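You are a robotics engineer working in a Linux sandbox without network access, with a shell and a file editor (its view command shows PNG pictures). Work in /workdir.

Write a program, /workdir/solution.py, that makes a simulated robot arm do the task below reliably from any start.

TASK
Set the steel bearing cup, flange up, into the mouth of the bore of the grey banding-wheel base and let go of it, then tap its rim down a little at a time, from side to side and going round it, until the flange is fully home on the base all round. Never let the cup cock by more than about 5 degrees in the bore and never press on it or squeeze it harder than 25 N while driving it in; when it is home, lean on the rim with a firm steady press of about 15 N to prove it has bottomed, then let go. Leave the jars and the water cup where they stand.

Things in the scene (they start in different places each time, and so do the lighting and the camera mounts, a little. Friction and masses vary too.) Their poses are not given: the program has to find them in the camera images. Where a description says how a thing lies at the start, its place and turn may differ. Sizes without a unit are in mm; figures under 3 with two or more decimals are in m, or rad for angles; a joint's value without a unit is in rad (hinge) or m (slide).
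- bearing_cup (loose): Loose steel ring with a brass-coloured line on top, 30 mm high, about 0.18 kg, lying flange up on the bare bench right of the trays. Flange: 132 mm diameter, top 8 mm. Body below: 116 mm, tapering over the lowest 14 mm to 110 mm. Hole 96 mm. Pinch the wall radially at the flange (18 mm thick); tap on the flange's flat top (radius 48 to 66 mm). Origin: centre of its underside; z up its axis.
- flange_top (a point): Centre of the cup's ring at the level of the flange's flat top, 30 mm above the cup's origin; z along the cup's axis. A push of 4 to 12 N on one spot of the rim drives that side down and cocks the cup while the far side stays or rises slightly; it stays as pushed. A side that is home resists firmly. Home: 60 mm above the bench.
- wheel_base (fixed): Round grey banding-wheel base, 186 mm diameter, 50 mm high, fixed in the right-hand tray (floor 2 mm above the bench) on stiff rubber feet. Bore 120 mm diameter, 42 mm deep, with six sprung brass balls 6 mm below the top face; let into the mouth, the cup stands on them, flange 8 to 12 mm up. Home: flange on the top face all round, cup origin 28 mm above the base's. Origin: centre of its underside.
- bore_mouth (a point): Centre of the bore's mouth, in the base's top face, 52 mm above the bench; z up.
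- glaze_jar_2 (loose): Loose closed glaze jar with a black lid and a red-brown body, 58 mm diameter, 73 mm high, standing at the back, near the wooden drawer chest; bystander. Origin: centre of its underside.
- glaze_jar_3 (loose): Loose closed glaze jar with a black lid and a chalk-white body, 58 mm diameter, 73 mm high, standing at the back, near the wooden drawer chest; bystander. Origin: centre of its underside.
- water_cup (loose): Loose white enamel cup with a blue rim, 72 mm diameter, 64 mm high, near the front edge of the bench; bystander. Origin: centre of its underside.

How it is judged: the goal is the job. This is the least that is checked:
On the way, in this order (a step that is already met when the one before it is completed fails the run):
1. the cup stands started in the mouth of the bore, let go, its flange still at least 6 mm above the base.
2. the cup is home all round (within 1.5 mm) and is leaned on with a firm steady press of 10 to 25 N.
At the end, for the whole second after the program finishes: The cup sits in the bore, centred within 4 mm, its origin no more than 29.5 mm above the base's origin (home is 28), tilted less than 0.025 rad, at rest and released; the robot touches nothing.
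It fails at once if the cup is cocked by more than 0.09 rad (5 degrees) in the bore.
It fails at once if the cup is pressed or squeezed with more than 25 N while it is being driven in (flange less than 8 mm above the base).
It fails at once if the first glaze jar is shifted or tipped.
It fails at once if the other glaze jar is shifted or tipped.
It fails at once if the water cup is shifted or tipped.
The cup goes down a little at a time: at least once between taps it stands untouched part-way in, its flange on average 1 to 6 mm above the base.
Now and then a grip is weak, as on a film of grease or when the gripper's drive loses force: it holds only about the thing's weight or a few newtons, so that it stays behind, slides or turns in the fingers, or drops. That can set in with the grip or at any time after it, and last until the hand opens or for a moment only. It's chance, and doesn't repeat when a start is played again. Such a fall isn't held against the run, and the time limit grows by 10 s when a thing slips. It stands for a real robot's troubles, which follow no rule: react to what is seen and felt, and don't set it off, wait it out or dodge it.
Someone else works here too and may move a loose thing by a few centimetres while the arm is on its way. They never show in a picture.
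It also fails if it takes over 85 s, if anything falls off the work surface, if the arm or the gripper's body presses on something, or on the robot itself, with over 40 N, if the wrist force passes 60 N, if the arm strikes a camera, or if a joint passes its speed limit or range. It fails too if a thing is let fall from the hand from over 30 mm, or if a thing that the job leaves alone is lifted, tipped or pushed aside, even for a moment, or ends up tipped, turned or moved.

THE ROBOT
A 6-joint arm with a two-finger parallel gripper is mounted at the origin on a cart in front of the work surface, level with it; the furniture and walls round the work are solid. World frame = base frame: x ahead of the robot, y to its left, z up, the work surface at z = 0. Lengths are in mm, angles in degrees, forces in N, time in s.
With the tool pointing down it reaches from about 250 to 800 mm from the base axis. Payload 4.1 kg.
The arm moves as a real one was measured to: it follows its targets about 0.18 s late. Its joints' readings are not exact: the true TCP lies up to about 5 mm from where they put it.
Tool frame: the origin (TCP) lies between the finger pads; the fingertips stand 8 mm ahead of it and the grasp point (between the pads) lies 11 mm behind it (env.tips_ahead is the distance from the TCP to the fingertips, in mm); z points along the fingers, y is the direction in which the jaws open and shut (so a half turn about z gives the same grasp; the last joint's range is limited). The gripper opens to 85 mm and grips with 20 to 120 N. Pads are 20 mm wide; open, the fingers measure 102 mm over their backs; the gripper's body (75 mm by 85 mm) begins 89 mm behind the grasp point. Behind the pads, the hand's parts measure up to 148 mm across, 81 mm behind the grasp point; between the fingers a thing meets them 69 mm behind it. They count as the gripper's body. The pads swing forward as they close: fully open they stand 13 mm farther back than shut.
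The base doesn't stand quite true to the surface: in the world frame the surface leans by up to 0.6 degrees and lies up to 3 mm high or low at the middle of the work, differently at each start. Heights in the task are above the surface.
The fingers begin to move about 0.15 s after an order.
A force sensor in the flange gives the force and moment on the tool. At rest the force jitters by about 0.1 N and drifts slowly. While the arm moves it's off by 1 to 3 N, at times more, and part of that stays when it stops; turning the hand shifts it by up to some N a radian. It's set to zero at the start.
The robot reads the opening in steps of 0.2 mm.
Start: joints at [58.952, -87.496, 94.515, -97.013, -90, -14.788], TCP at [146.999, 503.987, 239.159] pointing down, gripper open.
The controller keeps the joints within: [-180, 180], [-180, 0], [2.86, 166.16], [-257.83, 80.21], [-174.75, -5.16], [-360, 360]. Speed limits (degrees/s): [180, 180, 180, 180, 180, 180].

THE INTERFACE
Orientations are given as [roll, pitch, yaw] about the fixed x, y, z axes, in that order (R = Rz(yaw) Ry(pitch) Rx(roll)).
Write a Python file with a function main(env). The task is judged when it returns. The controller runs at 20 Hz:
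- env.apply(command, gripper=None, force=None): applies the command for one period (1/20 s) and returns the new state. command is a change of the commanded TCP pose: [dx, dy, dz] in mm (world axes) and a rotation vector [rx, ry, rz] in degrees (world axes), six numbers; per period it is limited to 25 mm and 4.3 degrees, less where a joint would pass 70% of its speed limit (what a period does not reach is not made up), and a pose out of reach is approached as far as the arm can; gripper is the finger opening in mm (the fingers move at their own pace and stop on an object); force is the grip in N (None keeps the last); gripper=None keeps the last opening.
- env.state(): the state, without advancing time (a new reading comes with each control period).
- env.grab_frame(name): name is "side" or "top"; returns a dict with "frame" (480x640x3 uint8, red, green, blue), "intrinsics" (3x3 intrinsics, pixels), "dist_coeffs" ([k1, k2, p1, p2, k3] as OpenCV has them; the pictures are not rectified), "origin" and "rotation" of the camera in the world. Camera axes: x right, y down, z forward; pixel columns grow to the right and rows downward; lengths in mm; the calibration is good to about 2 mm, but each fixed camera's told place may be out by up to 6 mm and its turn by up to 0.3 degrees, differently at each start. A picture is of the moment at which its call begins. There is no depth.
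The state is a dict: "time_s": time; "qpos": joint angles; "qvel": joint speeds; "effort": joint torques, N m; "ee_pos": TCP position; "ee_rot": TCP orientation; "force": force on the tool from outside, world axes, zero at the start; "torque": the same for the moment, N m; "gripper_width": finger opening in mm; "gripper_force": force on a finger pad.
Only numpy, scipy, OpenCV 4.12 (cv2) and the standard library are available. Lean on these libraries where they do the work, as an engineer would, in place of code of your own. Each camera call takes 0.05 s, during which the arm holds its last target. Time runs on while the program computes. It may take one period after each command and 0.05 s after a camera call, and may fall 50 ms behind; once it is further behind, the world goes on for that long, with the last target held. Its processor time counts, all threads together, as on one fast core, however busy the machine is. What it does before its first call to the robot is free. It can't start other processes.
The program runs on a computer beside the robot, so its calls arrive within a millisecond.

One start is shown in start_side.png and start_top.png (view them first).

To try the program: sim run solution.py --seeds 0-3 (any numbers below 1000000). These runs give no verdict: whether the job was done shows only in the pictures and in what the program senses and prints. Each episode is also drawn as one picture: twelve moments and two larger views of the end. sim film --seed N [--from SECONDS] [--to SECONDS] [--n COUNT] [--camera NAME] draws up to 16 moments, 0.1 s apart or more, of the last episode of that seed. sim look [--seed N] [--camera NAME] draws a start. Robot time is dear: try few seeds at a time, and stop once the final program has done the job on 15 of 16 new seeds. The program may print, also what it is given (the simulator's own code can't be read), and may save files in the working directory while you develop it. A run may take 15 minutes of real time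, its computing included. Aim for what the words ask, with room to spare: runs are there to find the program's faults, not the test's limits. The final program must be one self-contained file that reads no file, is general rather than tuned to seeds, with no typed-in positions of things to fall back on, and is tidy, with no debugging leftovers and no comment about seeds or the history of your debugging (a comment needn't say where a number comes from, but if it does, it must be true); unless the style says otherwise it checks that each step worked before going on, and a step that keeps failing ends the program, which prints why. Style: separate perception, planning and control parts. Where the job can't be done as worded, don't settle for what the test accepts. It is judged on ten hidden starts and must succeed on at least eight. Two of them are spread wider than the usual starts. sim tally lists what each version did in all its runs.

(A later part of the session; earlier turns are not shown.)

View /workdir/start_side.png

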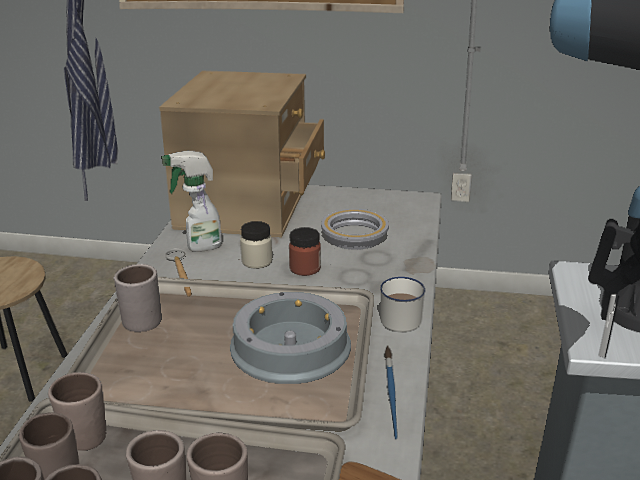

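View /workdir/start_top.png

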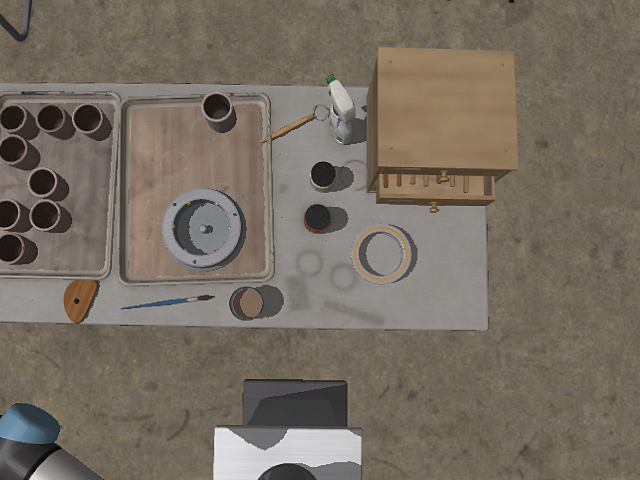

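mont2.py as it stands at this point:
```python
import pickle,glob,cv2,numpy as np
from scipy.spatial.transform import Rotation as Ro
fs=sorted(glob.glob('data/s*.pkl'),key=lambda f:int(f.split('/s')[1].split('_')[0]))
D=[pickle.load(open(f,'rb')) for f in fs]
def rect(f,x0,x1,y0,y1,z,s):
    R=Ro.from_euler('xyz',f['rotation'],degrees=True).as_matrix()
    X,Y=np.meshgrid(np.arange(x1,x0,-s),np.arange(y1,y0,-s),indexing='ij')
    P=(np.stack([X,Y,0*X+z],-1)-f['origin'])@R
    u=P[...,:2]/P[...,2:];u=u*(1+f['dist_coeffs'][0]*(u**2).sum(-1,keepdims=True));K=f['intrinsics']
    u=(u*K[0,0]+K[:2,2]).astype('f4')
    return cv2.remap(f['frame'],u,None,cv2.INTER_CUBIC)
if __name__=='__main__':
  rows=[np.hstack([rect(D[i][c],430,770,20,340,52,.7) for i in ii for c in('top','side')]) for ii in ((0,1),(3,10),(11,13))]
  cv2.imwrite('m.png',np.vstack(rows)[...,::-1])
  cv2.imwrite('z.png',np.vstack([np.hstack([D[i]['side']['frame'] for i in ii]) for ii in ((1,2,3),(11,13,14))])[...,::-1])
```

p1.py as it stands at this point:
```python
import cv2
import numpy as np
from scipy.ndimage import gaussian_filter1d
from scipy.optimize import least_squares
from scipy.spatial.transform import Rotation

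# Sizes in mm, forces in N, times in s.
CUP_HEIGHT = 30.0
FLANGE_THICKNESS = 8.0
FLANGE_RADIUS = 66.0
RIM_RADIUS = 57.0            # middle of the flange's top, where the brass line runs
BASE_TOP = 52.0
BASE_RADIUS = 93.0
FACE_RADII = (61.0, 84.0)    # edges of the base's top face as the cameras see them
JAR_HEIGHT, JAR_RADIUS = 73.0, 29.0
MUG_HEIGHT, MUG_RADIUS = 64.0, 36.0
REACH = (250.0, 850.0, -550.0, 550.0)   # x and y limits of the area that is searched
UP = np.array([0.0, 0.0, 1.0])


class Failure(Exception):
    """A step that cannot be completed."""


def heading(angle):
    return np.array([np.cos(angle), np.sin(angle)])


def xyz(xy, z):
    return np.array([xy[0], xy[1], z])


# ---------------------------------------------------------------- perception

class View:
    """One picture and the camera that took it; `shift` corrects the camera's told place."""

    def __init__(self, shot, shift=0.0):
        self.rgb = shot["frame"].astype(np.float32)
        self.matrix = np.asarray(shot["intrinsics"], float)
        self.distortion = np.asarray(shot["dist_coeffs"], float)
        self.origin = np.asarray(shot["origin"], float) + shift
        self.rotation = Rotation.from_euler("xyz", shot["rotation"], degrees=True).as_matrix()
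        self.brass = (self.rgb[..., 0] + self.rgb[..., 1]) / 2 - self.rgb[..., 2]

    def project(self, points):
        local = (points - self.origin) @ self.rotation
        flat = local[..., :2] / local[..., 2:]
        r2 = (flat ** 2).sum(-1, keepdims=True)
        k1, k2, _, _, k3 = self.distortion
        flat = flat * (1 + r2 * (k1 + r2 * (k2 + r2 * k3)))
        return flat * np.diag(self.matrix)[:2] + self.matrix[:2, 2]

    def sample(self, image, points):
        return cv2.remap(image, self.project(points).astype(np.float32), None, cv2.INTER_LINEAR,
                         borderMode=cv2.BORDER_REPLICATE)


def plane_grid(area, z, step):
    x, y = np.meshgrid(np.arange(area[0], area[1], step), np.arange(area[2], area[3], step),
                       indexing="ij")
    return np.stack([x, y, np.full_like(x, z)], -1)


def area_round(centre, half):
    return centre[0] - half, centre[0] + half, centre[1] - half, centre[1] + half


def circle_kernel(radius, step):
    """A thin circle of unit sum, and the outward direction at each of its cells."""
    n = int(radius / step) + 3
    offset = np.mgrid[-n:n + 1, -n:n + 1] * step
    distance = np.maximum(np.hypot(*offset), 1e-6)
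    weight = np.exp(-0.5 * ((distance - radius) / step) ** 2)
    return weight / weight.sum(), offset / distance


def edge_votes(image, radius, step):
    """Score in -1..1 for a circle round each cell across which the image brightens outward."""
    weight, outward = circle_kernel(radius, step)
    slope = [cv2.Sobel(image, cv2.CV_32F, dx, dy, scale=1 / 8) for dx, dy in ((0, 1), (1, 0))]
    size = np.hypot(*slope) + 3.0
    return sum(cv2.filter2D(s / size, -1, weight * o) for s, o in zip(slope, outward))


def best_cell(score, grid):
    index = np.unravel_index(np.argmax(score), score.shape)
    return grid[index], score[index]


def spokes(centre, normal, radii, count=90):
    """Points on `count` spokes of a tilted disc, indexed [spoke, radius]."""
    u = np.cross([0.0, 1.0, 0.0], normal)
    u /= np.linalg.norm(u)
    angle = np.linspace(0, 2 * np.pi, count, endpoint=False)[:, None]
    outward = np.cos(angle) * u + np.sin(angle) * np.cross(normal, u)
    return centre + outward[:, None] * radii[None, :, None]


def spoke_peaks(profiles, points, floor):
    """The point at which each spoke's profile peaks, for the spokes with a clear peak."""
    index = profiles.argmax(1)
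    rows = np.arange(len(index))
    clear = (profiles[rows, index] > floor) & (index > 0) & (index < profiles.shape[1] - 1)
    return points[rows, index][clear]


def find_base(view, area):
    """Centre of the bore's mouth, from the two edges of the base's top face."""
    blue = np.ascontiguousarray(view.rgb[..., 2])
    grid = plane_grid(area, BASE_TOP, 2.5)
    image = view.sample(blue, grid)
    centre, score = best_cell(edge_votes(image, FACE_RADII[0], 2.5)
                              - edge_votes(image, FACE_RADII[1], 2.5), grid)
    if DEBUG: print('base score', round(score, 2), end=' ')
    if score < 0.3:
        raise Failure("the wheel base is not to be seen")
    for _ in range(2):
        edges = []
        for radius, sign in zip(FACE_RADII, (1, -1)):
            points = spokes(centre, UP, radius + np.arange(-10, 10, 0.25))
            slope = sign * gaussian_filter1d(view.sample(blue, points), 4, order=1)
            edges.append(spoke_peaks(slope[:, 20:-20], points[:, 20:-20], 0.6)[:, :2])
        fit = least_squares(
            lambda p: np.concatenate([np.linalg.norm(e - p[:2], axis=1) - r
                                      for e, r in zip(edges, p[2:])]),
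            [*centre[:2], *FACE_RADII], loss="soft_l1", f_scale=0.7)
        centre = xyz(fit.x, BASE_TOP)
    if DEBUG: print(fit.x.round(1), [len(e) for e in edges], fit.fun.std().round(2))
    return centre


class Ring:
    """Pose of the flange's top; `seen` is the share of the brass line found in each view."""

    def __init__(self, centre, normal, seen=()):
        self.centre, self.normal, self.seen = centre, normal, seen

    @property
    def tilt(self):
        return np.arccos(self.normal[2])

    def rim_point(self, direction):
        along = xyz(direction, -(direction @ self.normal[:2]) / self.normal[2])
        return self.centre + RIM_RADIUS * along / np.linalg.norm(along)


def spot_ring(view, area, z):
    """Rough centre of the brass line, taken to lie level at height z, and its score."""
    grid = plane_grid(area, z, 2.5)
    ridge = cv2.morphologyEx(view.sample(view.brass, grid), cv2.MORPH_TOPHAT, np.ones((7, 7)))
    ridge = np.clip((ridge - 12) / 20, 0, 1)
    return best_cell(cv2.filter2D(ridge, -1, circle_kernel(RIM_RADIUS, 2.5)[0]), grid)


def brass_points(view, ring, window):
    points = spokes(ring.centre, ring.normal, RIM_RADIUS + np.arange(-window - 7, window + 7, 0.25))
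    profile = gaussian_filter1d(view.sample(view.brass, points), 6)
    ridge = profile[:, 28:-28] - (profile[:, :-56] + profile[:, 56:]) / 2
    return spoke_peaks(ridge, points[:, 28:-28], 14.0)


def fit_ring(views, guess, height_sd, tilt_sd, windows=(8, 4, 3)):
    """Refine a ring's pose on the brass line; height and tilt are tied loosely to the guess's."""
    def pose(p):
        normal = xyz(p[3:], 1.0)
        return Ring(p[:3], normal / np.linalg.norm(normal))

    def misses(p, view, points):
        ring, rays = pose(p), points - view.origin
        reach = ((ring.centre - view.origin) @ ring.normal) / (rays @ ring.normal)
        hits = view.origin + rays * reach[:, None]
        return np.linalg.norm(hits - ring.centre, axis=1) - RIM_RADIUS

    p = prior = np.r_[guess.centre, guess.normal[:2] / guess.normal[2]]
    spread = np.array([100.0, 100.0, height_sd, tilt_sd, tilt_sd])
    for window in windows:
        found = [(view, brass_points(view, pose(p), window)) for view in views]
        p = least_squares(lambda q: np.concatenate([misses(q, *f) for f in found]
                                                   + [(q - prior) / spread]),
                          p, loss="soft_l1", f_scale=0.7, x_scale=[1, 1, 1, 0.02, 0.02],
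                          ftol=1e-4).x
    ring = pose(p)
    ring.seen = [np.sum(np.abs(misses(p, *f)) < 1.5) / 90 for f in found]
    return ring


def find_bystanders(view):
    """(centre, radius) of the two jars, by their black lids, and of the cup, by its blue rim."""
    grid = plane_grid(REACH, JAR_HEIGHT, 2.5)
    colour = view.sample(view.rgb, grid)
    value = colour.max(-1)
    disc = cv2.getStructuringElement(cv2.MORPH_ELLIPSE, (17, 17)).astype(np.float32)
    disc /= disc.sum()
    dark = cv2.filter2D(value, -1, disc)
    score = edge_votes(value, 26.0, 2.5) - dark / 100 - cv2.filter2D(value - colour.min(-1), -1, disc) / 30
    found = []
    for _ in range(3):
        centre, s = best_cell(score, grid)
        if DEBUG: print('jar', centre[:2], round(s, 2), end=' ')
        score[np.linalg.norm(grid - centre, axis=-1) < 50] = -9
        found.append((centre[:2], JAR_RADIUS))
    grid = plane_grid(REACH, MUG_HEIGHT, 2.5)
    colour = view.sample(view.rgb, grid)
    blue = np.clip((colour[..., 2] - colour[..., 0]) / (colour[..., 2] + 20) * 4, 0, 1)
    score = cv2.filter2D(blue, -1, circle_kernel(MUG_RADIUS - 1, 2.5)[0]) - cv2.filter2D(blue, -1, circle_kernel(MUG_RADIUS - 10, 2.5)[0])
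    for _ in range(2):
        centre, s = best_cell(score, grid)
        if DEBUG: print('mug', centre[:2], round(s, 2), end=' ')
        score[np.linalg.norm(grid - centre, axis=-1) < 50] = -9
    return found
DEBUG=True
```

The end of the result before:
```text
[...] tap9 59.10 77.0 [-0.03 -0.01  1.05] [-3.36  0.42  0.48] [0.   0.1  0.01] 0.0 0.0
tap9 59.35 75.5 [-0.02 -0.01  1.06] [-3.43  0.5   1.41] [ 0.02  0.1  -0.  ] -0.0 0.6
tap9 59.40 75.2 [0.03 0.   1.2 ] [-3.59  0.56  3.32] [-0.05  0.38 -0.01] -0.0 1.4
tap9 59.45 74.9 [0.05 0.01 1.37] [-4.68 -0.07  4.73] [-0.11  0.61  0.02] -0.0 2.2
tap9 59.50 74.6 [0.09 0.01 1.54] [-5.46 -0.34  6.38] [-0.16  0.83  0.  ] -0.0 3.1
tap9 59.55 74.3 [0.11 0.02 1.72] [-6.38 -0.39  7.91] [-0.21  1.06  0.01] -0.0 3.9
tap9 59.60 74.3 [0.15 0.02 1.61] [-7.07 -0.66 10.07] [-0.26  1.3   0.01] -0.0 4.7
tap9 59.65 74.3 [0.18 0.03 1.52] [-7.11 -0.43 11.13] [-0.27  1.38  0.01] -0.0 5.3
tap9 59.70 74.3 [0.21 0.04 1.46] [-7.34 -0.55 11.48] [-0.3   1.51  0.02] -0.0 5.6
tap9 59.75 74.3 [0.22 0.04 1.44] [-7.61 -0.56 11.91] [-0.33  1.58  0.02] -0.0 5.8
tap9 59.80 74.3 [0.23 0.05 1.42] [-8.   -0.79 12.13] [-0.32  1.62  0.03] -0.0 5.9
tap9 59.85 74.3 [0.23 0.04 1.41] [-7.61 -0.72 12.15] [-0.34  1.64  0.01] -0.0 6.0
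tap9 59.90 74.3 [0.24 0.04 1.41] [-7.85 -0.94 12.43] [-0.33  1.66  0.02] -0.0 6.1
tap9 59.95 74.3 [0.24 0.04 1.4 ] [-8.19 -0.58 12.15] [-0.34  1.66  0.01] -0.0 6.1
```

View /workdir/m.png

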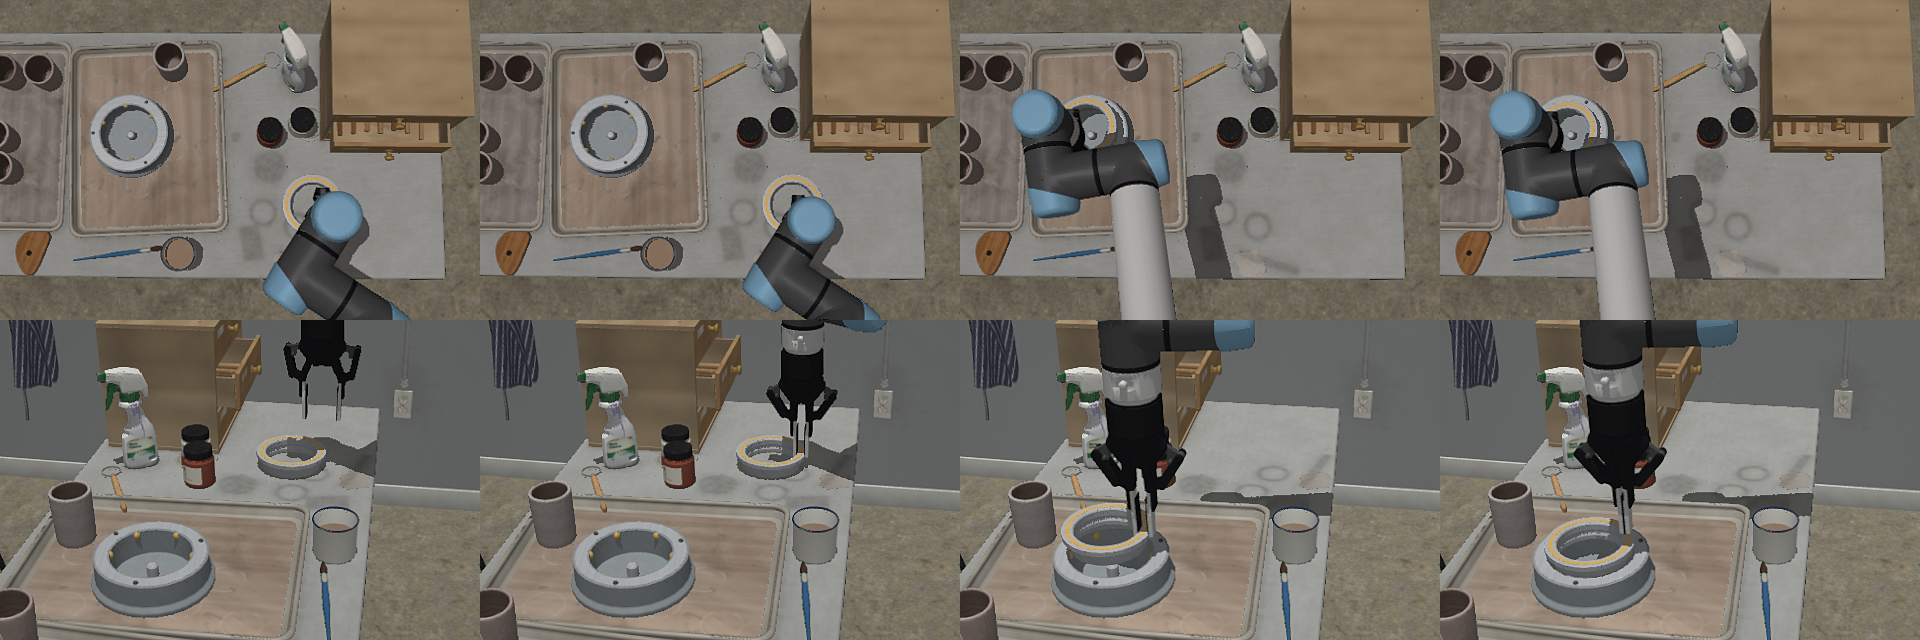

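```bash
cd /workdir; cat > solution.py <<'E'
"""Set the bearing cup into the wheel base's bore, tap it home and prove it with a press.

Perception finds the base, the cup and the bystanders in the two cameras. Planning picks the
grasp, the way to the bore and each tap. Control moves the arm and limits its force. The job
at the end puts these together and checks each step.

Units are mm, N, s and rad. Perception and planning work in the bench frame (the bench is
z = 0); `Site` turns that into the arm's own readings, from what the arm has touched and held.
"""
from dataclasses import dataclass

import cv2
import numpy as np
from scipy.ndimage import gaussian_filter1d
from scipy.optimize import differential_evolution, least_squares
from scipy.spatial.transform import Rotation

CUP_HEIGHT = 30.0
FLANGE_THICKNESS = 8.0
FLANGE_RADIUS = 66.0
RIM_RADIUS = 57.0             # middle of the flange's top, where the brass line runs
BASE_TOP = 52.0
BASE_RADIUS = 93.0
FACE_RADII = (61.0, 84.0)     # edges of the base's top face as the cameras see them
HOME_TOP = BASE_TOP + FLANGE_THICKNESS
JAR_HEIGHT, JAR_RADIUS = 73.0, 29.0
WATER_CUP_HEIGHT, WATER_CUP_RADIUS = 64.0, 36.0
SEARCH_AREA = (250.0, 850.0, -550.0, 550.0)   # x from, x to, y from, y to
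CAMERAS = ("top", "side")
UP = np.array([0.0, 0.0, 1.0])


class Failure(Exception):
    """The job cannot go on."""


class Setback(Exception):
    """A step went wrong in a way that a fresh try may mend."""


def heading(angle):
    return np.array([np.cos(angle), np.sin(angle)])


def xyz(xy, z):
    return np.array([xy[0], xy[1], z])


def unit(vector):
    return vector / np.linalg.norm(vector, axis=-1, keepdims=True)


# ------------------------------------------------------------------------------ perception

@dataclass
class Cylinder:
    """An upright thing standing on the bench."""
    centre: np.ndarray
    radius: float
    height: float


@dataclass
class Ring:
    """Pose of the flange's top; `seen` is the share of its brass line found in each view."""
    centre: np.ndarray
    normal: np.ndarray
    seen: tuple = ()

    @property
    def tilt(self):
        return np.arccos(min(self.normal[2], 1.0))

    @property
    def gap(self):
        """Mean height of the flange above the base's top face."""
        return self.centre[2] - HOME_TOP

    def outward(self, angle):
        flat = heading(angle)
        return unit(xyz(flat, -(flat @ self.normal[:2]) / self.normal[2]))

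    def rise(self, angle):
        """How far the rim stands above the ring's centre at this angle."""
        return RIM_RADIUS * self.outward(angle)[2]


class View:
    """A picture and its camera; `correction` is a shift and a turn of the camera's told pose."""

    def __init__(self, shot, correction):
        self.rgb = shot["frame"].astype(np.float32)
        self.matrix = np.asarray(shot["intrinsics"], float)
        self.distortion = np.asarray(shot["dist_coeffs"], float)
        self.told = (np.asarray(shot["origin"], float),
                     Rotation.from_euler("xyz", shot["rotation"], degrees=True))
        self.correct(correction)
        red, green, blue = cv2.split(self.rgb)
        yellow = (red + green) / 2
        self.brass = 200 * (yellow - blue) / (yellow + 40)

    def correct(self, correction):
        self.origin = self.told[0] + correction[:3]
        self.rotation = (Rotation.from_rotvec(correction[3:]) * self.told[1]).as_matrix()

    def project(self, points):
        local = (points - self.origin) @ self.rotation
        flat = local[..., :2] / local[..., 2:]
        r2 = flat[..., :1] ** 2 + flat[..., 1:] ** 2
        k1, k2, _, _, k3 = self.distortion
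        flat = flat * (1 + r2 * (k1 + r2 * (k2 + r2 * k3)))
        return flat * np.diag(self.matrix)[:2] + self.matrix[:2, 2]

    def sample(self, image, points):
        return cv2.remap(image, self.project(points).astype(np.float32), None,
                         cv2.INTER_LINEAR, borderMode=cv2.BORDER_REPLICATE)


CELL = 2.5   # side of a cell in the grids on which circles are searched for


def plane_grid(area, z):
    x, y = np.meshgrid(np.arange(area[0], area[1], CELL), np.arange(area[2], area[3], CELL),
                       indexing="ij")
    return np.stack([x, y, np.full_like(x, z)], -1)


def area_round(centre, half):
    return centre[0] - half, centre[0] + half, centre[1] - half, centre[1] + half


def best_cell(score, grid):
    index = np.unravel_index(np.argmax(score), score.shape)
    return grid[index], score[index]


def circle_kernel(radius):
    """A thin circle of unit sum, and the outward direction at each of its cells."""
    n = int(radius / CELL) + 3
    offset = np.mgrid[-n:n + 1, -n:n + 1] * CELL
    distance = np.maximum(np.hypot(*offset), 1e-6)
    weight = np.exp(-0.5 * ((distance - radius) / CELL) ** 2)
    return weight / weight.sum(), offset / distance


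def edge_votes(image, radius):
    """Score in -1..1 for a circle round each cell across which the image brightens outward."""
    weight, outward = circle_kernel(radius)
    slope = [cv2.Sobel(image, cv2.CV_32F, dx, dy, scale=1 / 8) for dx, dy in ((0, 1), (1, 0))]
    size = np.hypot(*slope) + 3.0
    return sum(cv2.filter2D(s / size, -1, weight * o) for s, o in zip(slope, outward))


def thin_lines(image, low, high):
    """0..1 for lines a few cells wide that stand out from the image by low..high."""
    ridge = cv2.morphologyEx(image, cv2.MORPH_TOPHAT, np.ones((7, 7), np.uint8))
    return np.clip((ridge - low) / (high - low), 0, 1)


def spoke_directions(normal, count):
    """Directions all round a normal (or each of several), indexed [..., spoke, axis]."""
    u = unit(np.cross([0.0, 1.0, 0.0], normal))
    angle = np.linspace(0, 2 * np.pi, count, endpoint=False)[:, None]
    return np.cos(angle) * u[..., None, :] + np.sin(angle) * np.cross(normal, u)[..., None, :]


SPOKES = 90


def spoke_points(centre, normal, radii):
    return centre + spoke_directions(normal, SPOKES)[:, None] * radii[None, :, None]


def spoke_peaks(profiles, points, floor):
    """The point at which each spoke's profile peaks, for the spokes with a clear peak."""
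    index = profiles.argmax(1)
    rows = np.arange(len(index))
    clear = (profiles[rows, index] > floor) & (index > 0) & (index < profiles.shape[1] - 1)
    return points[rows, index][clear]


def find_base(view, area):
    """Centre of the bore's mouth, from the two edges of the base's bright top face."""
    blue = np.ascontiguousarray(view.rgb[..., 2])
    grid = plane_grid(area, BASE_TOP)
    image = view.sample(blue, grid)
    centre, score = best_cell(edge_votes(image, FACE_RADII[0])
                              - edge_votes(image, FACE_RADII[1]), grid)
    if score < 0.7:
        raise Failure("the wheel base is not to be seen")
    for _ in range(2):
        edges = []
        for radius, sign in zip(FACE_RADII, (1, -1)):
            points = spoke_points(centre, UP, radius + np.arange(-10, 10, 0.25))
            slope = sign * gaussian_filter1d(view.sample(blue, points), 4, order=1)
            edges.append(spoke_peaks(slope[:, 20:-20], points[:, 20:-20], 0.6)[:, :2])
        fit = least_squares(
            lambda p: np.concatenate([np.linalg.norm(edge - p[:2], axis=1) - radius
                                      for edge, radius in zip(edges, p[2:])]),
            [*centre[:2], *FACE_RADII], loss="soft_l1", f_scale=0.7)
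        centre = xyz(fit.x, BASE_TOP)
    return centre


def spot_ring(view, area, z):
    """Rough pose of the brass line, taken to lie level at height z."""
    grid = plane_grid(area, z)
    lines = thin_lines(view.sample(view.brass, grid), 12, 32)
    return Ring(best_cell(cv2.filter2D(lines, -1, circle_kernel(RIM_RADIUS)[0]), grid)[0], UP)


def brass_points(view, ring, window):
    """Where each spoke of the ring crosses the brass line, within `window` of its radius."""
    points = spoke_points(ring.centre, ring.normal,
                          RIM_RADIUS + np.arange(-window - 7, window + 7, 0.25))
    profile = gaussian_filter1d(view.sample(view.brass, points), 6)
    ridge = profile[:, 28:-28] - (profile[:, :-56] + profile[:, 56:]) / 2
    return spoke_peaks(ridge, points[:, 28:-28], 14.0)


# How far a fit may stray from its guess: x, y, z and the two slopes.
FREE = np.array([100.0, 100.0, 30.0, 0.5, 0.5])
LYING_FLAT = np.array([100.0, 100.0, 0.01, 0.001, 0.001])
IN_BORE = np.array([0.1, 0.1, 30.0, 0.5, 0.5])


def fit_ring(views, guess, freedom):
    """Refine a ring's pose on the brass line in the given views."""
    def pose(p):
        return Ring(p[:3], unit(xyz(p[3:], 1.0)))

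    def misses(p, view, points):
        ring, rays = pose(p), points - view.origin
        reach = ((ring.centre - view.origin) @ ring.normal) / (rays @ ring.normal)
        hits = view.origin + rays * reach[:, None]
        return np.linalg.norm(hits - ring.centre, axis=1) - RIM_RADIUS

    p = prior = np.r_[guess.centre, guess.normal[:2] / guess.normal[2]]
    for window in (9, 5, 3):
        found = [(view, brass_points(view, pose(p), window)) for view in views]
        p = least_squares(
            lambda q: np.concatenate([misses(q, *f) for f in found] + [(q - prior) / freedom]),
            p, loss="soft_l1", f_scale=0.7, x_scale=[1, 1, 1, 0.02, 0.02], ftol=1e-3).x
    ring = pose(p)
    ring.seen = tuple(np.sum(np.abs(misses(p, *f)) < 1.5) / SPOKES for f in found)
    return ring


def search_ring(views, near):
    """Rough pose of the brass line at any height and slant, within 60 mm of a point."""
    maps = [cv2.GaussianBlur(thin_lines(view.brass, 15, 40), (0, 0), 2.0) for view in views]

    def normals(p):
        return unit(np.stack([p[3], p[4], np.ones_like(p[3])], -1))

    def cost(p):
        points = p[:3].T[:, None] + RIM_RADIUS * spoke_directions(normals(p), 36)
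        return -sum(np.sqrt(view.sample(lines, points)).mean(1) for view, lines in zip(views, maps))

    bounds = [(near[0] - 60, near[0] + 60), (near[1] - 60, near[1] + 60), (25, 135),
              (-0.9, 0.9), (-0.9, 0.9)]
    p = differential_evolution(cost, bounds, popsize=30, maxiter=60, recombination=0.9, rng=0,
                               polish=False, vectorized=True, updating="deferred").x
    return Ring(p[:3], normals(p))


def find_jars(view, area):
    """The two jars, by their dark, colourless, round lids."""
    grid = plane_grid(area, JAR_HEIGHT)
    red, green, blue = cv2.split(view.sample(view.rgb, grid))
    value = np.maximum(np.maximum(red, green), blue)
    colour = value - np.minimum(np.minimum(red, green), blue)
    score = edge_votes(value, JAR_RADIUS - 3) - cv2.blur(value / 150 + colour / 30, (13, 13))
    jars = []
    for _ in range(2):
        centre, _ = best_cell(score, grid)
        score[np.linalg.norm(grid - centre, axis=-1) < 1.8 * JAR_RADIUS] = -np.inf
        jars.append(Cylinder(centre[:2], JAR_RADIUS, JAR_HEIGHT))
    return jars


def find_water_cup(view, area):
    """The water cup, by a blue rim that shows in all four quarters of a circle."""
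    grid = plane_grid(area, WATER_CUP_HEIGHT)
    red, _, blue = cv2.split(view.sample(view.rgb, grid))
    lines = thin_lines((blue - red) / (blue + 20), 0.05, 0.25)
    weight, (u, v) = circle_kernel(WATER_CUP_RADIUS - 1)
    quarters = [cv2.filter2D(lines, -1, weight * (a * u > 0) * (b * v > 0))
                for a in (-1, 1) for b in (-1, 1)]
    centre, _ = best_cell(np.prod(np.maximum(quarters, 0.002), axis=0), grid)
    return Cylinder(centre[:2], WATER_CUP_RADIUS, WATER_CUP_HEIGHT)


def reconcile(views, sightings):
    """The least camera corrections with which both views agree on the base and the cup.

    `sightings[thing][view]` is where that view alone puts the thing, at its known height.
    Returns the corrections and the agreed points.
    """
    pixels = [view.project(sightings[:, i]) for i, view in enumerate(views)]
    spread = np.tile([3.5, 3.5, 3.5, 0.003, 0.003, 0.003], (len(views), 1))

    def unpack(p):
        return (p[:spread.size].reshape(spread.shape) * spread,
                np.c_[p[spread.size:].reshape(-1, 2), sightings[:, 0, 2]])

    def misses(p):
        corrections, points = unpack(p)
        out = [p[:spread.size]]
        for view, correction, seen in zip(views, corrections, pixels):
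            view.correct(correction)
            out.append((view.project(points) - seen).ravel() / 0.1)
        return np.concatenate(out)

    start = np.r_[np.zeros(spread.size), sightings[:, 0, :2].ravel()]
    return unpack(least_squares(misses, start, method="lm", ftol=1e-4).x)


class Eyes:
    """The two cameras, brought into agreement on the first, unobstructed pictures."""

    def __init__(self, env):
        self.env = env
        self.corrections = np.zeros((len(CAMERAS), 6))
        top, side = views = self.look()
        base = find_base(top, SEARCH_AREA)
        sightings = [[base, find_base(side, area_round(base, 130))]]
        cup = fit_ring([top], spot_ring(top, SEARCH_AREA, CUP_HEIGHT), LYING_FLAT)
        if cup.seen[0] < 0.5:
            raise Failure("the bearing cup is not to be seen")
        from_side = spot_ring(side, area_round(cup.centre, 110), CUP_HEIGHT)
        from_side = fit_ring([side], from_side, LYING_FLAT)
        if from_side.seen[0] > 0.4:
            sightings.append([cup.centre, from_side.centre])
        self.corrections, points = reconcile(views, np.array(sightings))
        for view, correction in zip(views, self.corrections):
            view.correct(correction)
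        self.base = points[0]
        self.first_cup = fit_ring([top], cup, LYING_FLAT)
        self.first_bystanders = self.bystanders(top)

    def view(self, name):
        return View(self.env.grab_frame(name), self.corrections[CAMERAS.index(name)])

    def look(self):
        return [self.view(name) for name in CAMERAS]

    def bystanders(self, top):
        x0, x1, y0, _ = SEARCH_AREA
        return (find_jars(top, (x0, x1, y0, self.base[1] - BASE_RADIUS))
                + [find_water_cup(top, (x0, self.base[0], y0, self.base[1] + 2 * BASE_RADIUS))])

    def cup(self, guess):
        """The cup's pose, near the guess or anywhere else; None if it is not clearly seen."""
        views = self.look()

        def guesses():
            yield guess
            near = spot_ring(views[0], SEARCH_AREA, guess.centre[2])
            yield near
            yield search_ring(views, near.centre)
            yield search_ring(views, guess.centre)

        for start in guesses():
            ring = fit_ring(views, start, FREE)
            if min(ring.seen) > 0.25 and sum(ring.seen) > 1.0:
                return ring
        return None

    def cup_in_bore(self, guess):
        """Height and slant of the cup in the bore, from the camera that the arm does not block."""
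        for _ in range(3):
            start = Ring(xyz(self.base, guess.centre[2]), guess.normal)
            guess = fit_ring([self.view("side")], start, IN_BORE)
            if guess.seen[0] > 0.45:
                return guess
        raise Failure("the cup is no longer to be seen in the bore")


# -------------------------------------------------------------------------------- planning

GRASP_OPENING = 52.0
GRASP_DEPTH = 10.0            # fingertips below the flange's top
NEAR_SIDE = np.pi             # the side of the ring from which the arm hides least of it
# Spheres that cover a finger and its linkage at that opening: out, up from the tips, radius.
FINGER_SPHERES = np.array([[30.0, 8.0, 11.0], [33.0, 35.0, 14.0], [45.0, 65.0, 22.0]])
TAP_RADIUS = 55.0
TAP_LEAN = 2.2                # most that a tap may leave the rim off level, at its radius
TAP_TURN = np.radians(60)     # from one pair of opposite taps to the next


def hand_rotation(outward, normal):
    """The hand pointing down a ring's axis with its jaws along the given radius."""
    return Rotation.from_matrix(np.column_stack([np.cross(outward, normal), -outward, -normal]))


UPRIGHT = hand_rotation(xyz(heading(NEAR_SIDE), 0.0), UP)


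def plan_grasp(ring, obstacles):
    """Fingertip point and hand rotation for the pinch that best keeps clear of the obstacles."""
    def tips(angle):
        return ring.centre + RIM_RADIUS * ring.outward(angle) - GRASP_DEPTH * ring.normal

    def merit(angle):
        out, up, radius = np.vstack([FINGER_SPHERES, FINGER_SPHERES * [-1, 1, 1]]).T
        points = tips(angle) + np.outer(out, ring.outward(angle)) + np.outer(up, ring.normal)
        room = min(np.min(np.maximum(np.linalg.norm(points[:, :2] - o.centre, axis=1) - o.radius,
                                     points[:, 2] - o.height) - radius) for o in obstacles)
        return min(room, 20.0) - 4.0 * abs(angle - NEAR_SIDE)

    angle = max(NEAR_SIDE + np.radians(np.arange(-105, 106, 15)), key=merit)
    return tips(angle), hand_rotation(ring.outward(angle), ring.normal)


def plan_carry(start, goal, bystanders):
    """Waypoints for the flange's top: low and round the bystanders, or over them if need be."""
    start, goal = start[:2], goal[:2]
    across = heading(np.arctan2(*(goal - start)[::-1]) + np.pi / 2)

    def room(via):
        points = np.vstack([np.linspace(start, via, 15), np.linspace(via, goal, 15)])
        return np.array([np.linalg.norm(points - b.centre, axis=1).min() - b.radius
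                         for b in bystanders]) - FLANGE_RADIUS

    def merit(option):
        swerve, via = option
        return np.minimum(room(via), 25.0).sum() - 0.1 * abs(swerve)

    swerve, via = max(((s, start + share * (goal - start) + s * across)
                       for share in (0.25, 0.5) for s in range(-90, 91, 15)), key=merit)
    floor = max([BASE_TOP] + [b.height for b, r in zip(bystanders, room(via)) if r < 18.0])
    stops = [start, via, goal] if swerve else [start, goal]
    return [xyz(stop, floor + 14.0 + CUP_HEIGHT) for stop in stops]


def plan_pair(ring, count):
    """Two opposite spots on the rim, the higher first; each pair lies further round."""
    angle = NEAR_SIDE + count * TAP_TURN
    return sorted((angle, angle + np.pi), key=ring.rise, reverse=True)


def plan_stroke(ring, angle):
    """How far to push a spot down so that the cup stays near level even if it only rocks."""
    sideways = ring.rise(angle + np.pi / 2)
    return max(ring.rise(angle) + np.sqrt(max(TAP_LEAN ** 2 - sideways ** 2, 0.0)), 0.5)


class Site:
    """Turns bench-frame points into the arm's readings."""

    def __init__(self):
        self.shift = np.zeros(2)
        self.plane = np.zeros(3)    # reading of the bench's height: a x + b y + c

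    def bench(self, xy):
        return self.plane @ xyz(xy, 1.0)

    def to_arm(self, point):
        xy = point[:2] + self.shift
        return xyz(xy, point[2] + self.bench(xy))

    def from_arm(self, point):
        return xyz(point[:2] - self.shift, point[2] - self.bench(point))

    def level_on(self, touches):
        """Take the bench's plane from three touches on the base's top face."""
        touches = np.array(touches)
        self.plane = np.linalg.solve(np.c_[touches[:, :2], np.ones(3)], touches[:, 2] - BASE_TOP)


# --------------------------------------------------------------------------------- control

PERIOD = 0.05
FOLLOW_RATE = 0.25            # share of its lag that the arm makes up in a period
STIFFNESS = 10.0              # N for each mm commanded into a hard stop, on the high side
GIVE = 0.06                   # mm by which fingers and base yield for each N
BUMP_FORCE = 15.0


@dataclass
class Push:
    """Heights of the surface where a push met it and where it left it, and the last force."""
    met: float
    left: float
    force: float


class Arm:
    """Moves a working point fixed in the hand: the fingertips or the held cup's centre."""

    def __init__(self, env):
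        self.env = env
        self.state = env.state()
        self.rotation = Rotation.from_euler("xyz", self.state["ee_rot"], degrees=True)
        self.tcp = np.array(self.state["ee_pos"], float)
        self.tips = self.offset = np.array([0.0, 0.0, env.tips_ahead])
        self.opening = self.grip = None

    @property
    def target(self):
        return self.tcp + self.rotation.apply(self.offset)

    @property
    def position(self):
        return self.state["ee_pos"] + self.rotation.apply(self.offset)

    @property
    def force(self):
        return np.asarray(self.state["force"])

    @property
    def width(self):
        return self.state["gripper_width"]

    def set_fingers(self, opening, grip):
        self.opening, self.grip = opening, grip

    def step(self, point=None, rotation=None):
        point = self.target if point is None else point
        rotation = self.rotation if rotation is None else rotation
        tcp = point - rotation.apply(self.offset)
        turn = (rotation * self.rotation.inv()).as_rotvec(degrees=True)
        self.state = self.env.apply([*(tcp - self.tcp), *turn], self.opening, self.grip)
        self.tcp, self.rotation = tcp, rotation

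    def wait(self, seconds):
        """Hold still; returns the mean force."""
        forces = []
        for _ in range(round(seconds / PERIOD)):
            self.step()
            forces.append(self.force)
        return np.mean(forces, axis=0)

    def settle(self, within=0.7):
        for _ in range(16):
            if np.linalg.norm(self.position - self.target) < within:
                return
            self.step()
        if np.linalg.norm(self.position - self.target) > 5.0:
            raise Failure("the arm does not get to where it is sent")

    def wait_for_fingers(self):
        self.wait(0.25)
        for _ in range(30):
            before = self.width
            self.wait(0.1)
            if abs(self.width - before) < 0.3:
                return

    def recoil(self):
        """Send the arm back behind where it is, since it runs on after its targets."""
        back = self.position - self.target
        goal = self.position + back * min(1.0, 3.0 / max(np.linalg.norm(back), 1e-6))
        for point in np.linspace(self.target, goal, int(np.linalg.norm(back) / 20) + 2)[1:]:
            self.step(point)

    def move(self, points, rotation=None, speed=450.0, acceleration=2500.0, watch=None):
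        """Go smoothly through the points, turning on the way. `watch` may raise a Setback."""
        start, first, rest = self.target, self.rotation, self.force
        legs = np.diff(np.vstack([start, points]), axis=0)
        length = np.linalg.norm(legs, axis=1)
        spans = np.maximum(np.maximum(1.5 * length / speed, np.sqrt(6 * length / acceleration)), 0.2)
        turn = np.zeros(3) if rotation is None else (rotation * first.inv()).as_rotvec()
        starts = np.r_[0.0, np.cumsum(spans - 0.1)[:-1]]
        total = starts[-1] + spans[-1]
        count = int(np.ceil(max(total, 1.1 * np.linalg.norm(turn)) / PERIOD))

        def ease(share):
            share = np.clip(share, 0.0, 1.0)
            return share * share * (3 - 2 * share)

        for share in np.arange(1, count + 1) / count:
            self.step(start + ease((share * total - starts) / spans) @ legs,
                      Rotation.from_rotvec(ease(share) * turn) * first)
            if np.linalg.norm(self.force - rest) > BUMP_FORCE + np.linalg.norm(rest):
                self.recoil()
                raise Setback("the hand ran into something")
            if watch:
                watch()

    def creep(self, goal, speed, limit, watch=None):
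        """Go straight to the goal; False if the upward force first grows by `limit`."""
        rest = self.wait(0.15)[2]
        count = int(np.linalg.norm(goal - self.target) / (speed * PERIOD)) + 1
        for point in [*np.linspace(self.target, goal, count + 1)[1:], goal, goal, goal]:
            self.step(point)
            if self.force[2] - rest > limit:
                self.step(self.position)
                return False
            if watch:
                watch()
        return True

    def push(self, floor, stroke, limit, hold=0.0):
        """Push the shut fingertips down on a surface by `stroke`, with no more than `limit`.

        The force still to come from the arm's lag is counted in. At the limit the push is kept
        up for `hold` seconds. Returns None if nothing is met above `floor`.
        """
        free, loads = [self.force[2]], []
        followed, met = self.position[2], None
        for _ in range(round((4.0 + hold) / PERIOD)):
            load = self.force[2] - np.median(free[-6:])
            surface = self.position[2] + GIVE * load
            if met is None and (self.state["gripper_force"] > 0.25 or load > 4.0):
                met = surface
            if met is None:
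                free.append(self.force[2])
                if surface < floor:
                    return None
            elif surface < met - stroke + 0.3:
                break
            elif load > limit - 2.0 or loads:
                loads.append(load)
                if len(loads) * PERIOD > hold:
                    load = np.mean(loads[len(loads) // 2:])
                    break
            z = max(followed - (limit - load) / STIFFNESS, self.target[2] - 0.6)
            if met is not None:
                z = max(z, met - stroke - 1.5 * load / STIFFNESS)
            self.step(xyz(self.target, z))
            followed += FOLLOW_RATE * (z - followed)
        return None if met is None else Push(met, surface, load)


# --------------------------------------------------------------------------------- the job

CARRY_GRIP, LIGHT_GRIP = 45.0, 20.0
TRAVEL_HEIGHT = 105.0         # fingertips, clear of everything between the cup and the base
RELEASE_GAP = 11.0            # the cup is never taken lower than this in the fingers
TAP_FORCE, STUCK_FORCE, PROOF_FORCE = 15.0, 19.0, 15.0
HOME_WITHIN = 0.7
TRIES = 5
MOST_PAIRS = 14


class Job:
    def __init__(self, env):
        self.arm = Arm(env)
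        self.eyes = Eyes(env)
        self.site = Site()
        self.base = self.eyes.base
        self.ring = self.eyes.first_cup
        self.bystanders = self.eyes.first_bystanders
        self.snags = []
        self.parked = self.arm.target
        self.held_width = None

    def say(self, text):
        print(f"{self.arm.state['time_s']:5.1f} s  {text}")

    def run(self):
        self.feel_base()
        self.start_cup()
        self.drive_home()
        self.prove()

    def go(self, *points, **how):
        self.arm.move([self.site.to_arm(point) for point in points], **how)

    @property
    def here(self):
        return self.site.from_arm(self.arm.target)

    def feel_base(self):
        """Touch the base's top face in three places to learn where the arm reads it."""
        self.arm.set_fingers(0.0, LIGHT_GRIP)
        spots = [self.base[:2] + np.mean(FACE_RADII) * heading(NEAR_SIDE - turn)
                 for turn in np.radians([0, 120, 240])]
        self.go(xyz(spots[0], TRAVEL_HEIGHT), rotation=UPRIGHT)
        touches, height = [], BASE_TOP + 12.0
        for spot in spots:
            lift = [xyz(self.here, height + 2.0), xyz(spot, height + 2.0)] if touches else []
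            self.go(*lift, xyz(spot, height))
            self.arm.settle(1.5)
            push = self.arm.push(BASE_TOP - 12.0, 0.0, 20.0)
            if push is None:
                raise Failure("the base's top face is not where it was seen")
            touches.append(xyz(spot, push.met))
            height = push.met + 4.0
        self.site.level_on(touches)
        if np.linalg.norm(self.site.plane[:2]) > 0.035:
            raise Failure("the touches on the base do not lie on a level face")

    def start_cup(self):
        """Get the cup to stand in the mouth of the bore, starting afresh after a setback."""
        for _ in range(TRIES):
            try:
                self.pick_up()
                self.carry()
                self.lower_into_mouth()
            except Setback as setback:
                self.say(setback)
                self.put_down()
            self.let_go()
            self.find_cup()
            off_centre = np.linalg.norm((self.ring.centre - self.base)[:2])
            if off_centre < 4.0 and self.ring.gap < 17.0 and self.ring.tilt < 0.1:
                self.say(f"cup stands in the mouth, flange {self.ring.gap:.1f} mm up")
                return
        raise Failure(f"the cup does not stand in the bore after {TRIES} tries")

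    def find_cup(self):
        """Look for the loose cup, taking the arm out of the way if it hides it."""
        ring = self.eyes.cup(self.ring)
        if ring is None:
            self.go(xyz(self.here, self.parked[2]), self.parked, rotation=UPRIGHT)
            self.arm.settle(5.0)
            ring = self.eyes.cup(self.ring)
        if ring is None:
            raise Failure("the cup is not to be seen lying flange up")
        lies_flat = ring.tilt < 0.06 and abs(ring.centre[2] - CUP_HEIGHT) < 4.0
        self.ring = Ring(xyz(ring.centre, CUP_HEIGHT), UP) if lies_flat else ring

    def cup_stayed(self, within):
        before = self.ring.centre
        self.find_cup()
        return np.linalg.norm(self.ring.centre - before) < within

    def pick_up(self):
        """Pinch the cup's wall, following the cup if it is moved in the meantime."""
        arm = self.arm
        base = Cylinder(self.base[:2], BASE_RADIUS, BASE_TOP)
        for _ in range(TRIES):
            tips, rotation = plan_grasp(self.ring, [base] + self.bystanders + self.snags)
            above = tips + (GRASP_DEPTH + 12.0) * self.ring.normal
            way = [above]
            if np.linalg.norm((above - self.here)[:2]) > 12.0:
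                height = max(TRAVEL_HEIGHT, above[2] + 25.0)
                self.go(xyz(self.here, max(height, self.here[2])))
                way.insert(0, above + (height - above[2]) * self.ring.normal)
            arm.set_fingers(GRASP_OPENING, LIGHT_GRIP)
            self.go(way[0], rotation=rotation)
            if not self.cup_stayed(4.0):
                continue
            self.bystanders = self.eyes.first_bystanders + self.eyes.bystanders(self.eyes.view("top"))
            self.go(above, speed=200.0)
            arm.settle(2.0)
            if not self.cup_stayed(4.0):
                continue
            if not arm.creep(self.site.to_arm(tips), 30.0, 5.0):
                self.snags.append(Cylinder(tips[:2], GRASP_OPENING / 2, tips[2] + GRASP_DEPTH))
                raise Setback("a finger landed on something beside the cup")
            if self.cup_stayed(8.0):
                break
            self.go(above)
        else:
            raise Failure("the cup does not stay where it is seen")
        over_bore = np.linalg.norm((self.ring.centre - self.base)[:2]) < 20.0
        arm.set_fingers(0.0, LIGHT_GRIP if over_bore else CARRY_GRIP)
        arm.wait_for_fingers()
        if not 8.0 < arm.width < 28.0:
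            raise Setback("the fingers missed the cup's wall")
        self.held_width = arm.width
        self.picked_from = self.ring.centre
        arm.offset = arm.tips + [0.0, RIM_RADIUS, -GRASP_DEPTH]

    def watch_grip(self):
        if self.arm.width < 5.0:
            raise Setback("the cup slipped out of the fingers")

    def check_hold(self):
        """See how the cup hangs in the fingers, and tie the arm's readings to the cameras by it."""
        self.arm.settle(1.0)
        self.watch_grip()
        ring = self.eyes.cup(Ring(self.here, UP))
        if ring is None:
            raise Setback("the cup is not to be seen in the fingers")
        self.ring, error = ring, ring.centre - self.here
        if ring.tilt > 0.2 or np.linalg.norm(error[:2]) > 20.0 or error[2] < -9.0:
            raise Setback("the cup has slid or turned in the fingers")
        self.site.shift -= error[:2]
        self.arm.offset = self.arm.offset + self.arm.rotation.inv().apply(error[2] * UP)

    def carry(self):
        gently = dict(speed=350.0, acceleration=1200.0, watch=self.watch_grip)
        way = plan_carry(self.here, self.base, self.bystanders)
        way[0][2] = max(way[0][2], self.here[2] + RIM_RADIUS * self.ring.tilt + 20.0)
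        self.go(way[0], **gently)
        if self.ring.tilt > 0.0:
            jaws = self.arm.rotation.apply([0.0, -1.0, 0.0])
            self.go(way[0], rotation=hand_rotation(unit(xyz(jaws, 0.0)), UP), **gently)
        self.check_hold()
        self.go(*way[1:], rotation=UPRIGHT, **gently)

    def lower_into_mouth(self):
        """Centre and level the cup over the bore, then lower it until the balls bear it."""
        arm = self.arm
        arm.set_fingers(0.0, LIGHT_GRIP)
        above = xyz(self.base, BASE_TOP + CUP_HEIGHT + 5.0)
        for _ in range(TRIES):
            self.check_hold()
            ring = self.ring
            if np.linalg.norm(ring.centre - above) < 1.2 and ring.tilt < 0.04:
                break
            levelling = np.cross(ring.normal, UP) if ring.tilt > 0.03 else np.zeros(3)
            self.go(above, rotation=Rotation.from_rotvec(levelling) * arm.rotation,
                    acceleration=1200.0, watch=self.watch_grip)
        else:
            raise Setback("the cup does not hold still in the fingers")
        goal = self.site.to_arm(xyz(self.base, HOME_TOP + RELEASE_GAP))
        arm.creep(goal, 15.0, 2.5, self.watch_grip)

    def put_down(self):
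        """If the cup is still in the fingers, set it back where it came from."""
        self.arm.wait(0.2)
        if self.held_width is None or self.arm.width < 5.0:
            return
        try:
            hanging = 2 * FLANGE_RADIUS * np.sin(self.ring.tilt)
            height = max(self.here[2], JAR_HEIGHT + CUP_HEIGHT + hanging)
            if np.linalg.norm((self.here - self.picked_from)[:2]) > 25.0:
                self.go(xyz(self.here, height), xyz(self.picked_from, height),
                        acceleration=1200.0, watch=self.watch_grip)
            self.arm.creep(self.site.to_arm(xyz(self.here, CUP_HEIGHT)), 35.0, 6.0, self.watch_grip)
        except Setback as setback:
            self.say(setback)

    def let_go(self):
        """Open the fingers and draw them back along their own length."""
        arm = self.arm
        arm.offset, self.held_width = arm.tips, None
        if arm.width > 5.0:
            arm.set_fingers(max(arm.width, 42.0), LIGHT_GRIP)
            arm.wait_for_fingers()
        arm.move([arm.target - arm.rotation.apply([0.0, 0.0, 25.0])])
        arm.settle(5.0)

    def hover(self, angle):
        """Hop over the cup to just above a spot on its rim."""
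        spot = self.base[:2] + TAP_RADIUS * heading(angle)
        top = self.ring.centre[2]
        clear = top + RIM_RADIUS * self.ring.tilt + 5.0
        self.go(xyz(self.here, max(clear, self.here[2])), xyz(spot, clear),
                xyz(spot, top + self.ring.rise(angle) + 2.0))
        self.arm.settle(2.5)

    def push_rim(self, stroke, limit, hold=0.0):
        """Push on the rim below; returns the push, its heights as gaps under the flange."""
        home = self.site.to_arm(xyz(self.here, HOME_TOP))[2]
        push = self.arm.push(home - 3.0, stroke, limit, hold)
        if push is None:
            raise Failure("the fingertips missed the cup's rim")
        return Push(push.met - home, push.left - home, push.force)

    def drive_home(self):
        """Tap opposite spots in turn, going round, until four running resist at home height."""
        self.arm.set_fingers(0.0, LIGHT_GRIP)
        self.go(xyz(self.here, max(self.here[2], HOME_TOP + 25.0)), rotation=UPRIGHT)
        self.arm.wait_for_fingers()
        limit, at_home = TAP_FORCE, 0
        for count in range(MOST_PAIRS):
            for angle in plan_pair(self.ring, count):
                stroke = plan_stroke(self.ring, angle)
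                self.hover(angle)
                push = self.push_rim(stroke, limit)
                self.arm.step(self.arm.position + UP)
                self.ring = self.eyes.cup_in_bore(self.ring)
                firm = push.force > limit - 3.0
                at_home = at_home + 1 if firm and push.left < HOME_WITHIN else 0
                limit = STUCK_FORCE if firm and not at_home else TAP_FORCE
                self.say(f"tap at {np.degrees(angle) % 360:3.0f} deg: {push.met:4.1f} -> "
                         f"{push.left:4.1f} mm, {push.force:4.1f} N, "
                         f"tilt {np.degrees(self.ring.tilt):.1f} deg")
                if at_home >= 4:
                    return
        raise Failure("the cup does not go home")

    def prove(self):
        """Lean on the rim, see that it does not yield, and leave."""
        self.hover(NEAR_SIDE)
        self.arm.wait(0.3)
        push = self.push_rim(np.inf, PROOF_FORCE, hold=2.0)
        self.go(xyz(self.here, TRAVEL_HEIGHT))
        self.arm.settle()
        if push.left > HOME_WITHIN or abs(push.force - PROOF_FORCE) > 3.0:
            raise Failure(f"the proving press read {push.force:.1f} N at {push.left:.1f} mm")
        self.say(f"home: bore {push.force:.1f} N with the flange at {push.left:.1f} mm")


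def main(env):
    try:
        Job(env).run()
    except (Failure, Setback) as reason:
        print(f"Stopped: {reason}")
E
cat > t2.py <<'E'
from solution import *
from mont2 import D
import time
cv2.setNumThreads(1)
np.set_printoptions(suppress=True,precision=1)
class E:
    def __init__(s,d): s.d=d
    def grab_frame(s,n): return s.d[n]
for d in D:
    t=time.time(); e=Eyes(E(d)); t1=time.time(); r=e.cup(e.first_cup); t2=time.time(); g=search_ring(e.look(),r.centre+[30,-20,0]); t3=time.time()
    print(e.base,r.centre,(r.normal*57)[:2],np.array(r.seen),[b.centre for b in e.first_bystanders],g.centre-r.centre,'%.2f %.3f %.2f'%(t1-t,t2-t1,t3-t2),np.array(plan_carry(r.centre,e.base,e.first_bystanders))[1],plan_grasp(e.first_cup,e.first_bystanders)[0]-r.centre)
E
python3 t2.py | sed 's/array//g'
```

```text
[674.3 250.3  52. ] [ 522.6 -146.9   29.9] [ 0.2 -0.4] [1. 1.] [([ 700. , -122.5]), ([677.5, -55. ]), ([ 672.5, -235. ])] [-0.1 -0.5 -0.1] 0.12 0.015 0.04 [546.5 -42.3  96. ] [-57.    0.   -9.9]
[677.4 201.7  52. ] [544.6 -53.9  30. ] [ 0.6 -0.7] [1. 1.] [([732.5,  -7.5]), ([665. , -87.5]), ([407.5, 132.5])] [-0.1 -0.6 -0.4] 0.11 0.012 0.04 [677.4 201.7  96. ] [-57.    0.1 -10. ]
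[594.1 232.9  52. ] [451.  -62.4  30. ] [-0.6 -0.1] [1. 1.] [([677.5, -12.5]), ([ 710., -120.]), ([412.5, 132.5])] [-0.3 -0.   0.5] 0.10 0.011 0.04 [500.3   4.9  96. ] [-57.   0. -10.]
[675.1 226.5  52. ] [ 442.4 -173.7   29.9] [-0.2 -0.3] [1. 1.] [([ 707.5, -100. ]), ([665. , -17.5]), ([427.5, 100. ])] [0.  0.4 0.2] 0.12 0.012 0.04 [487.6 -66.1  96. ] [-57.    0.   -9.9]
[672.6 181.   52. ] [ 485.3 -126.5   29.9] [ 0.1 -0.8] [1. 1.] [([ 667.5, -107.5]), ([710. ,  -7.5]), ([ 672.5, -232.5])] [-0.3 -0.4  0.1] 0.11 0.012 0.04 [672.6 181.   96. ] [-57.    0.1  -9.9]
[645.6 209.3  52. ] [ 526.4 -107.3   30. ] [ 0.5 -0.6] [1. 1.] [([677.5, -32.5]), ([ 702.5, -122.5]), ([417.5, 140. ])] [-0.  -0.3  0.7] 0.11 0.011 0.04 [542.1 -22.9  96. ] [-57.1   0.1 -10. ]
[622.8 230.4  52. ] [ 532.8 -130.8   30. ] [ 0.2 -0.2] [1. 1.] [([667.5, -22.5]), ([ 705., -135.]), ([412.5,  77.5])] [0.  0.5 0.3] 0.11 0.012 0.03 [526.2 -33.3  96. ] [-57.   0. -10.]
[675.1 173.7  52. ] [511.7 -64.5  29.9] [-0.2 -0.4] [1. 1.] [([705., -30.]), ([ 717.5, -112.5]), ([412.5, 112.5])] [-0.1 -0.3  0.3] 0.11 0.012 0.04 [675.1 173.7  96. ] [-57.    0.   -9.9]
[606.1 257.3  52. ] [ 476.  -135.7   30.1] [ 0.3 -0.3] [1. 1.] [([705., -25.]), ([ 695., -115.]), ([412.5, 120. ])] [-0.  -0.3 -0.4] 0.11 0.013 0.04 [606.1 257.3  96. ] [-57.    0.  -10.1]
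[628.7 217.2  52. ] [478.6 -77.6  30.1] [ 0.4 -0.6] [1. 1.] [([ 692.5, -117.5]), ([715. , -37.5]), ([415., 135.])] [ 0.6 -0.2  0.2] 0.11 0.013 0.04 [628.7 217.2  96. ] [-57.1   0.1 -10. ]
[662.3 238.3  52. ] [ 481.5 -182.5   30. ] [ 0.5 -0.6] [1. 1.] [([725. , -77.5]), ([650. , -17.5]), ([407.5, 107.5])] [-0.2 -0.6 -0.2] 0.11 0.013 0.04 [485.4 -59.5  96. ] [-57.    0.1 -10. ]
[652.  203.6  52. ] [ 515.9 -117.6   30. ] [-0.  -0.2] [1. 1.] [([687.5, -57.5]), ([605., -35.]), ([417.5, 117.5])] [-0.1 -0.5  0. ] 0.11 0.012 0.03 [480.9  -8.  117. ] [-57.    0.1 -10. ]
[642.8 198.1  52. ] [443.  -49.8  30.1] [-0.4 -0.1] [1. 1.] [([580., -40.]), ([712.5, -72.5]), ([415. , 142.5])] [-0.6 -0.4  0.5] 0.11 0.012 0.03 [481.2  21.6  96. ] [-57.    0.  -10.1]
[643.8 237.7  52. ] [545.5 -39.7  30. ] [ 0.6 -0.5] [1. 1.] [([ 707.5, -117.5]), ([730. , -22.5]), ([415., 100.])] [-0.   0.3  0.3] 0.12 0.013 0.04 [643.8 237.7  96. ] [-57.    0.1 -10. ]
[677.7 239.2  52. ] [ 454.2 -202.1   30. ] [-0.2 -0.1] [1. 1.] [([725. ,   2.5]), ([ 710., -105.]), ([412.5, 127.5])] [-0.1 -0.2 -0. ] 0.11 0.011 0.04 [677.7 239.2  96. ] [-57.   0. -10.]
[586.2 231.4  52. ] [466.5 -58.8  29.9] [ 0.1 -0.6] [1. 1.] [([737.5, -20. ]), ([682.5, -97.5]), ([412.5, 105. ])] [ 0.1 -0.7  0.1] 0.12 0.013 0.04 [524.1   2.3  96. ] [-57.    0.1  -9.9]
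```

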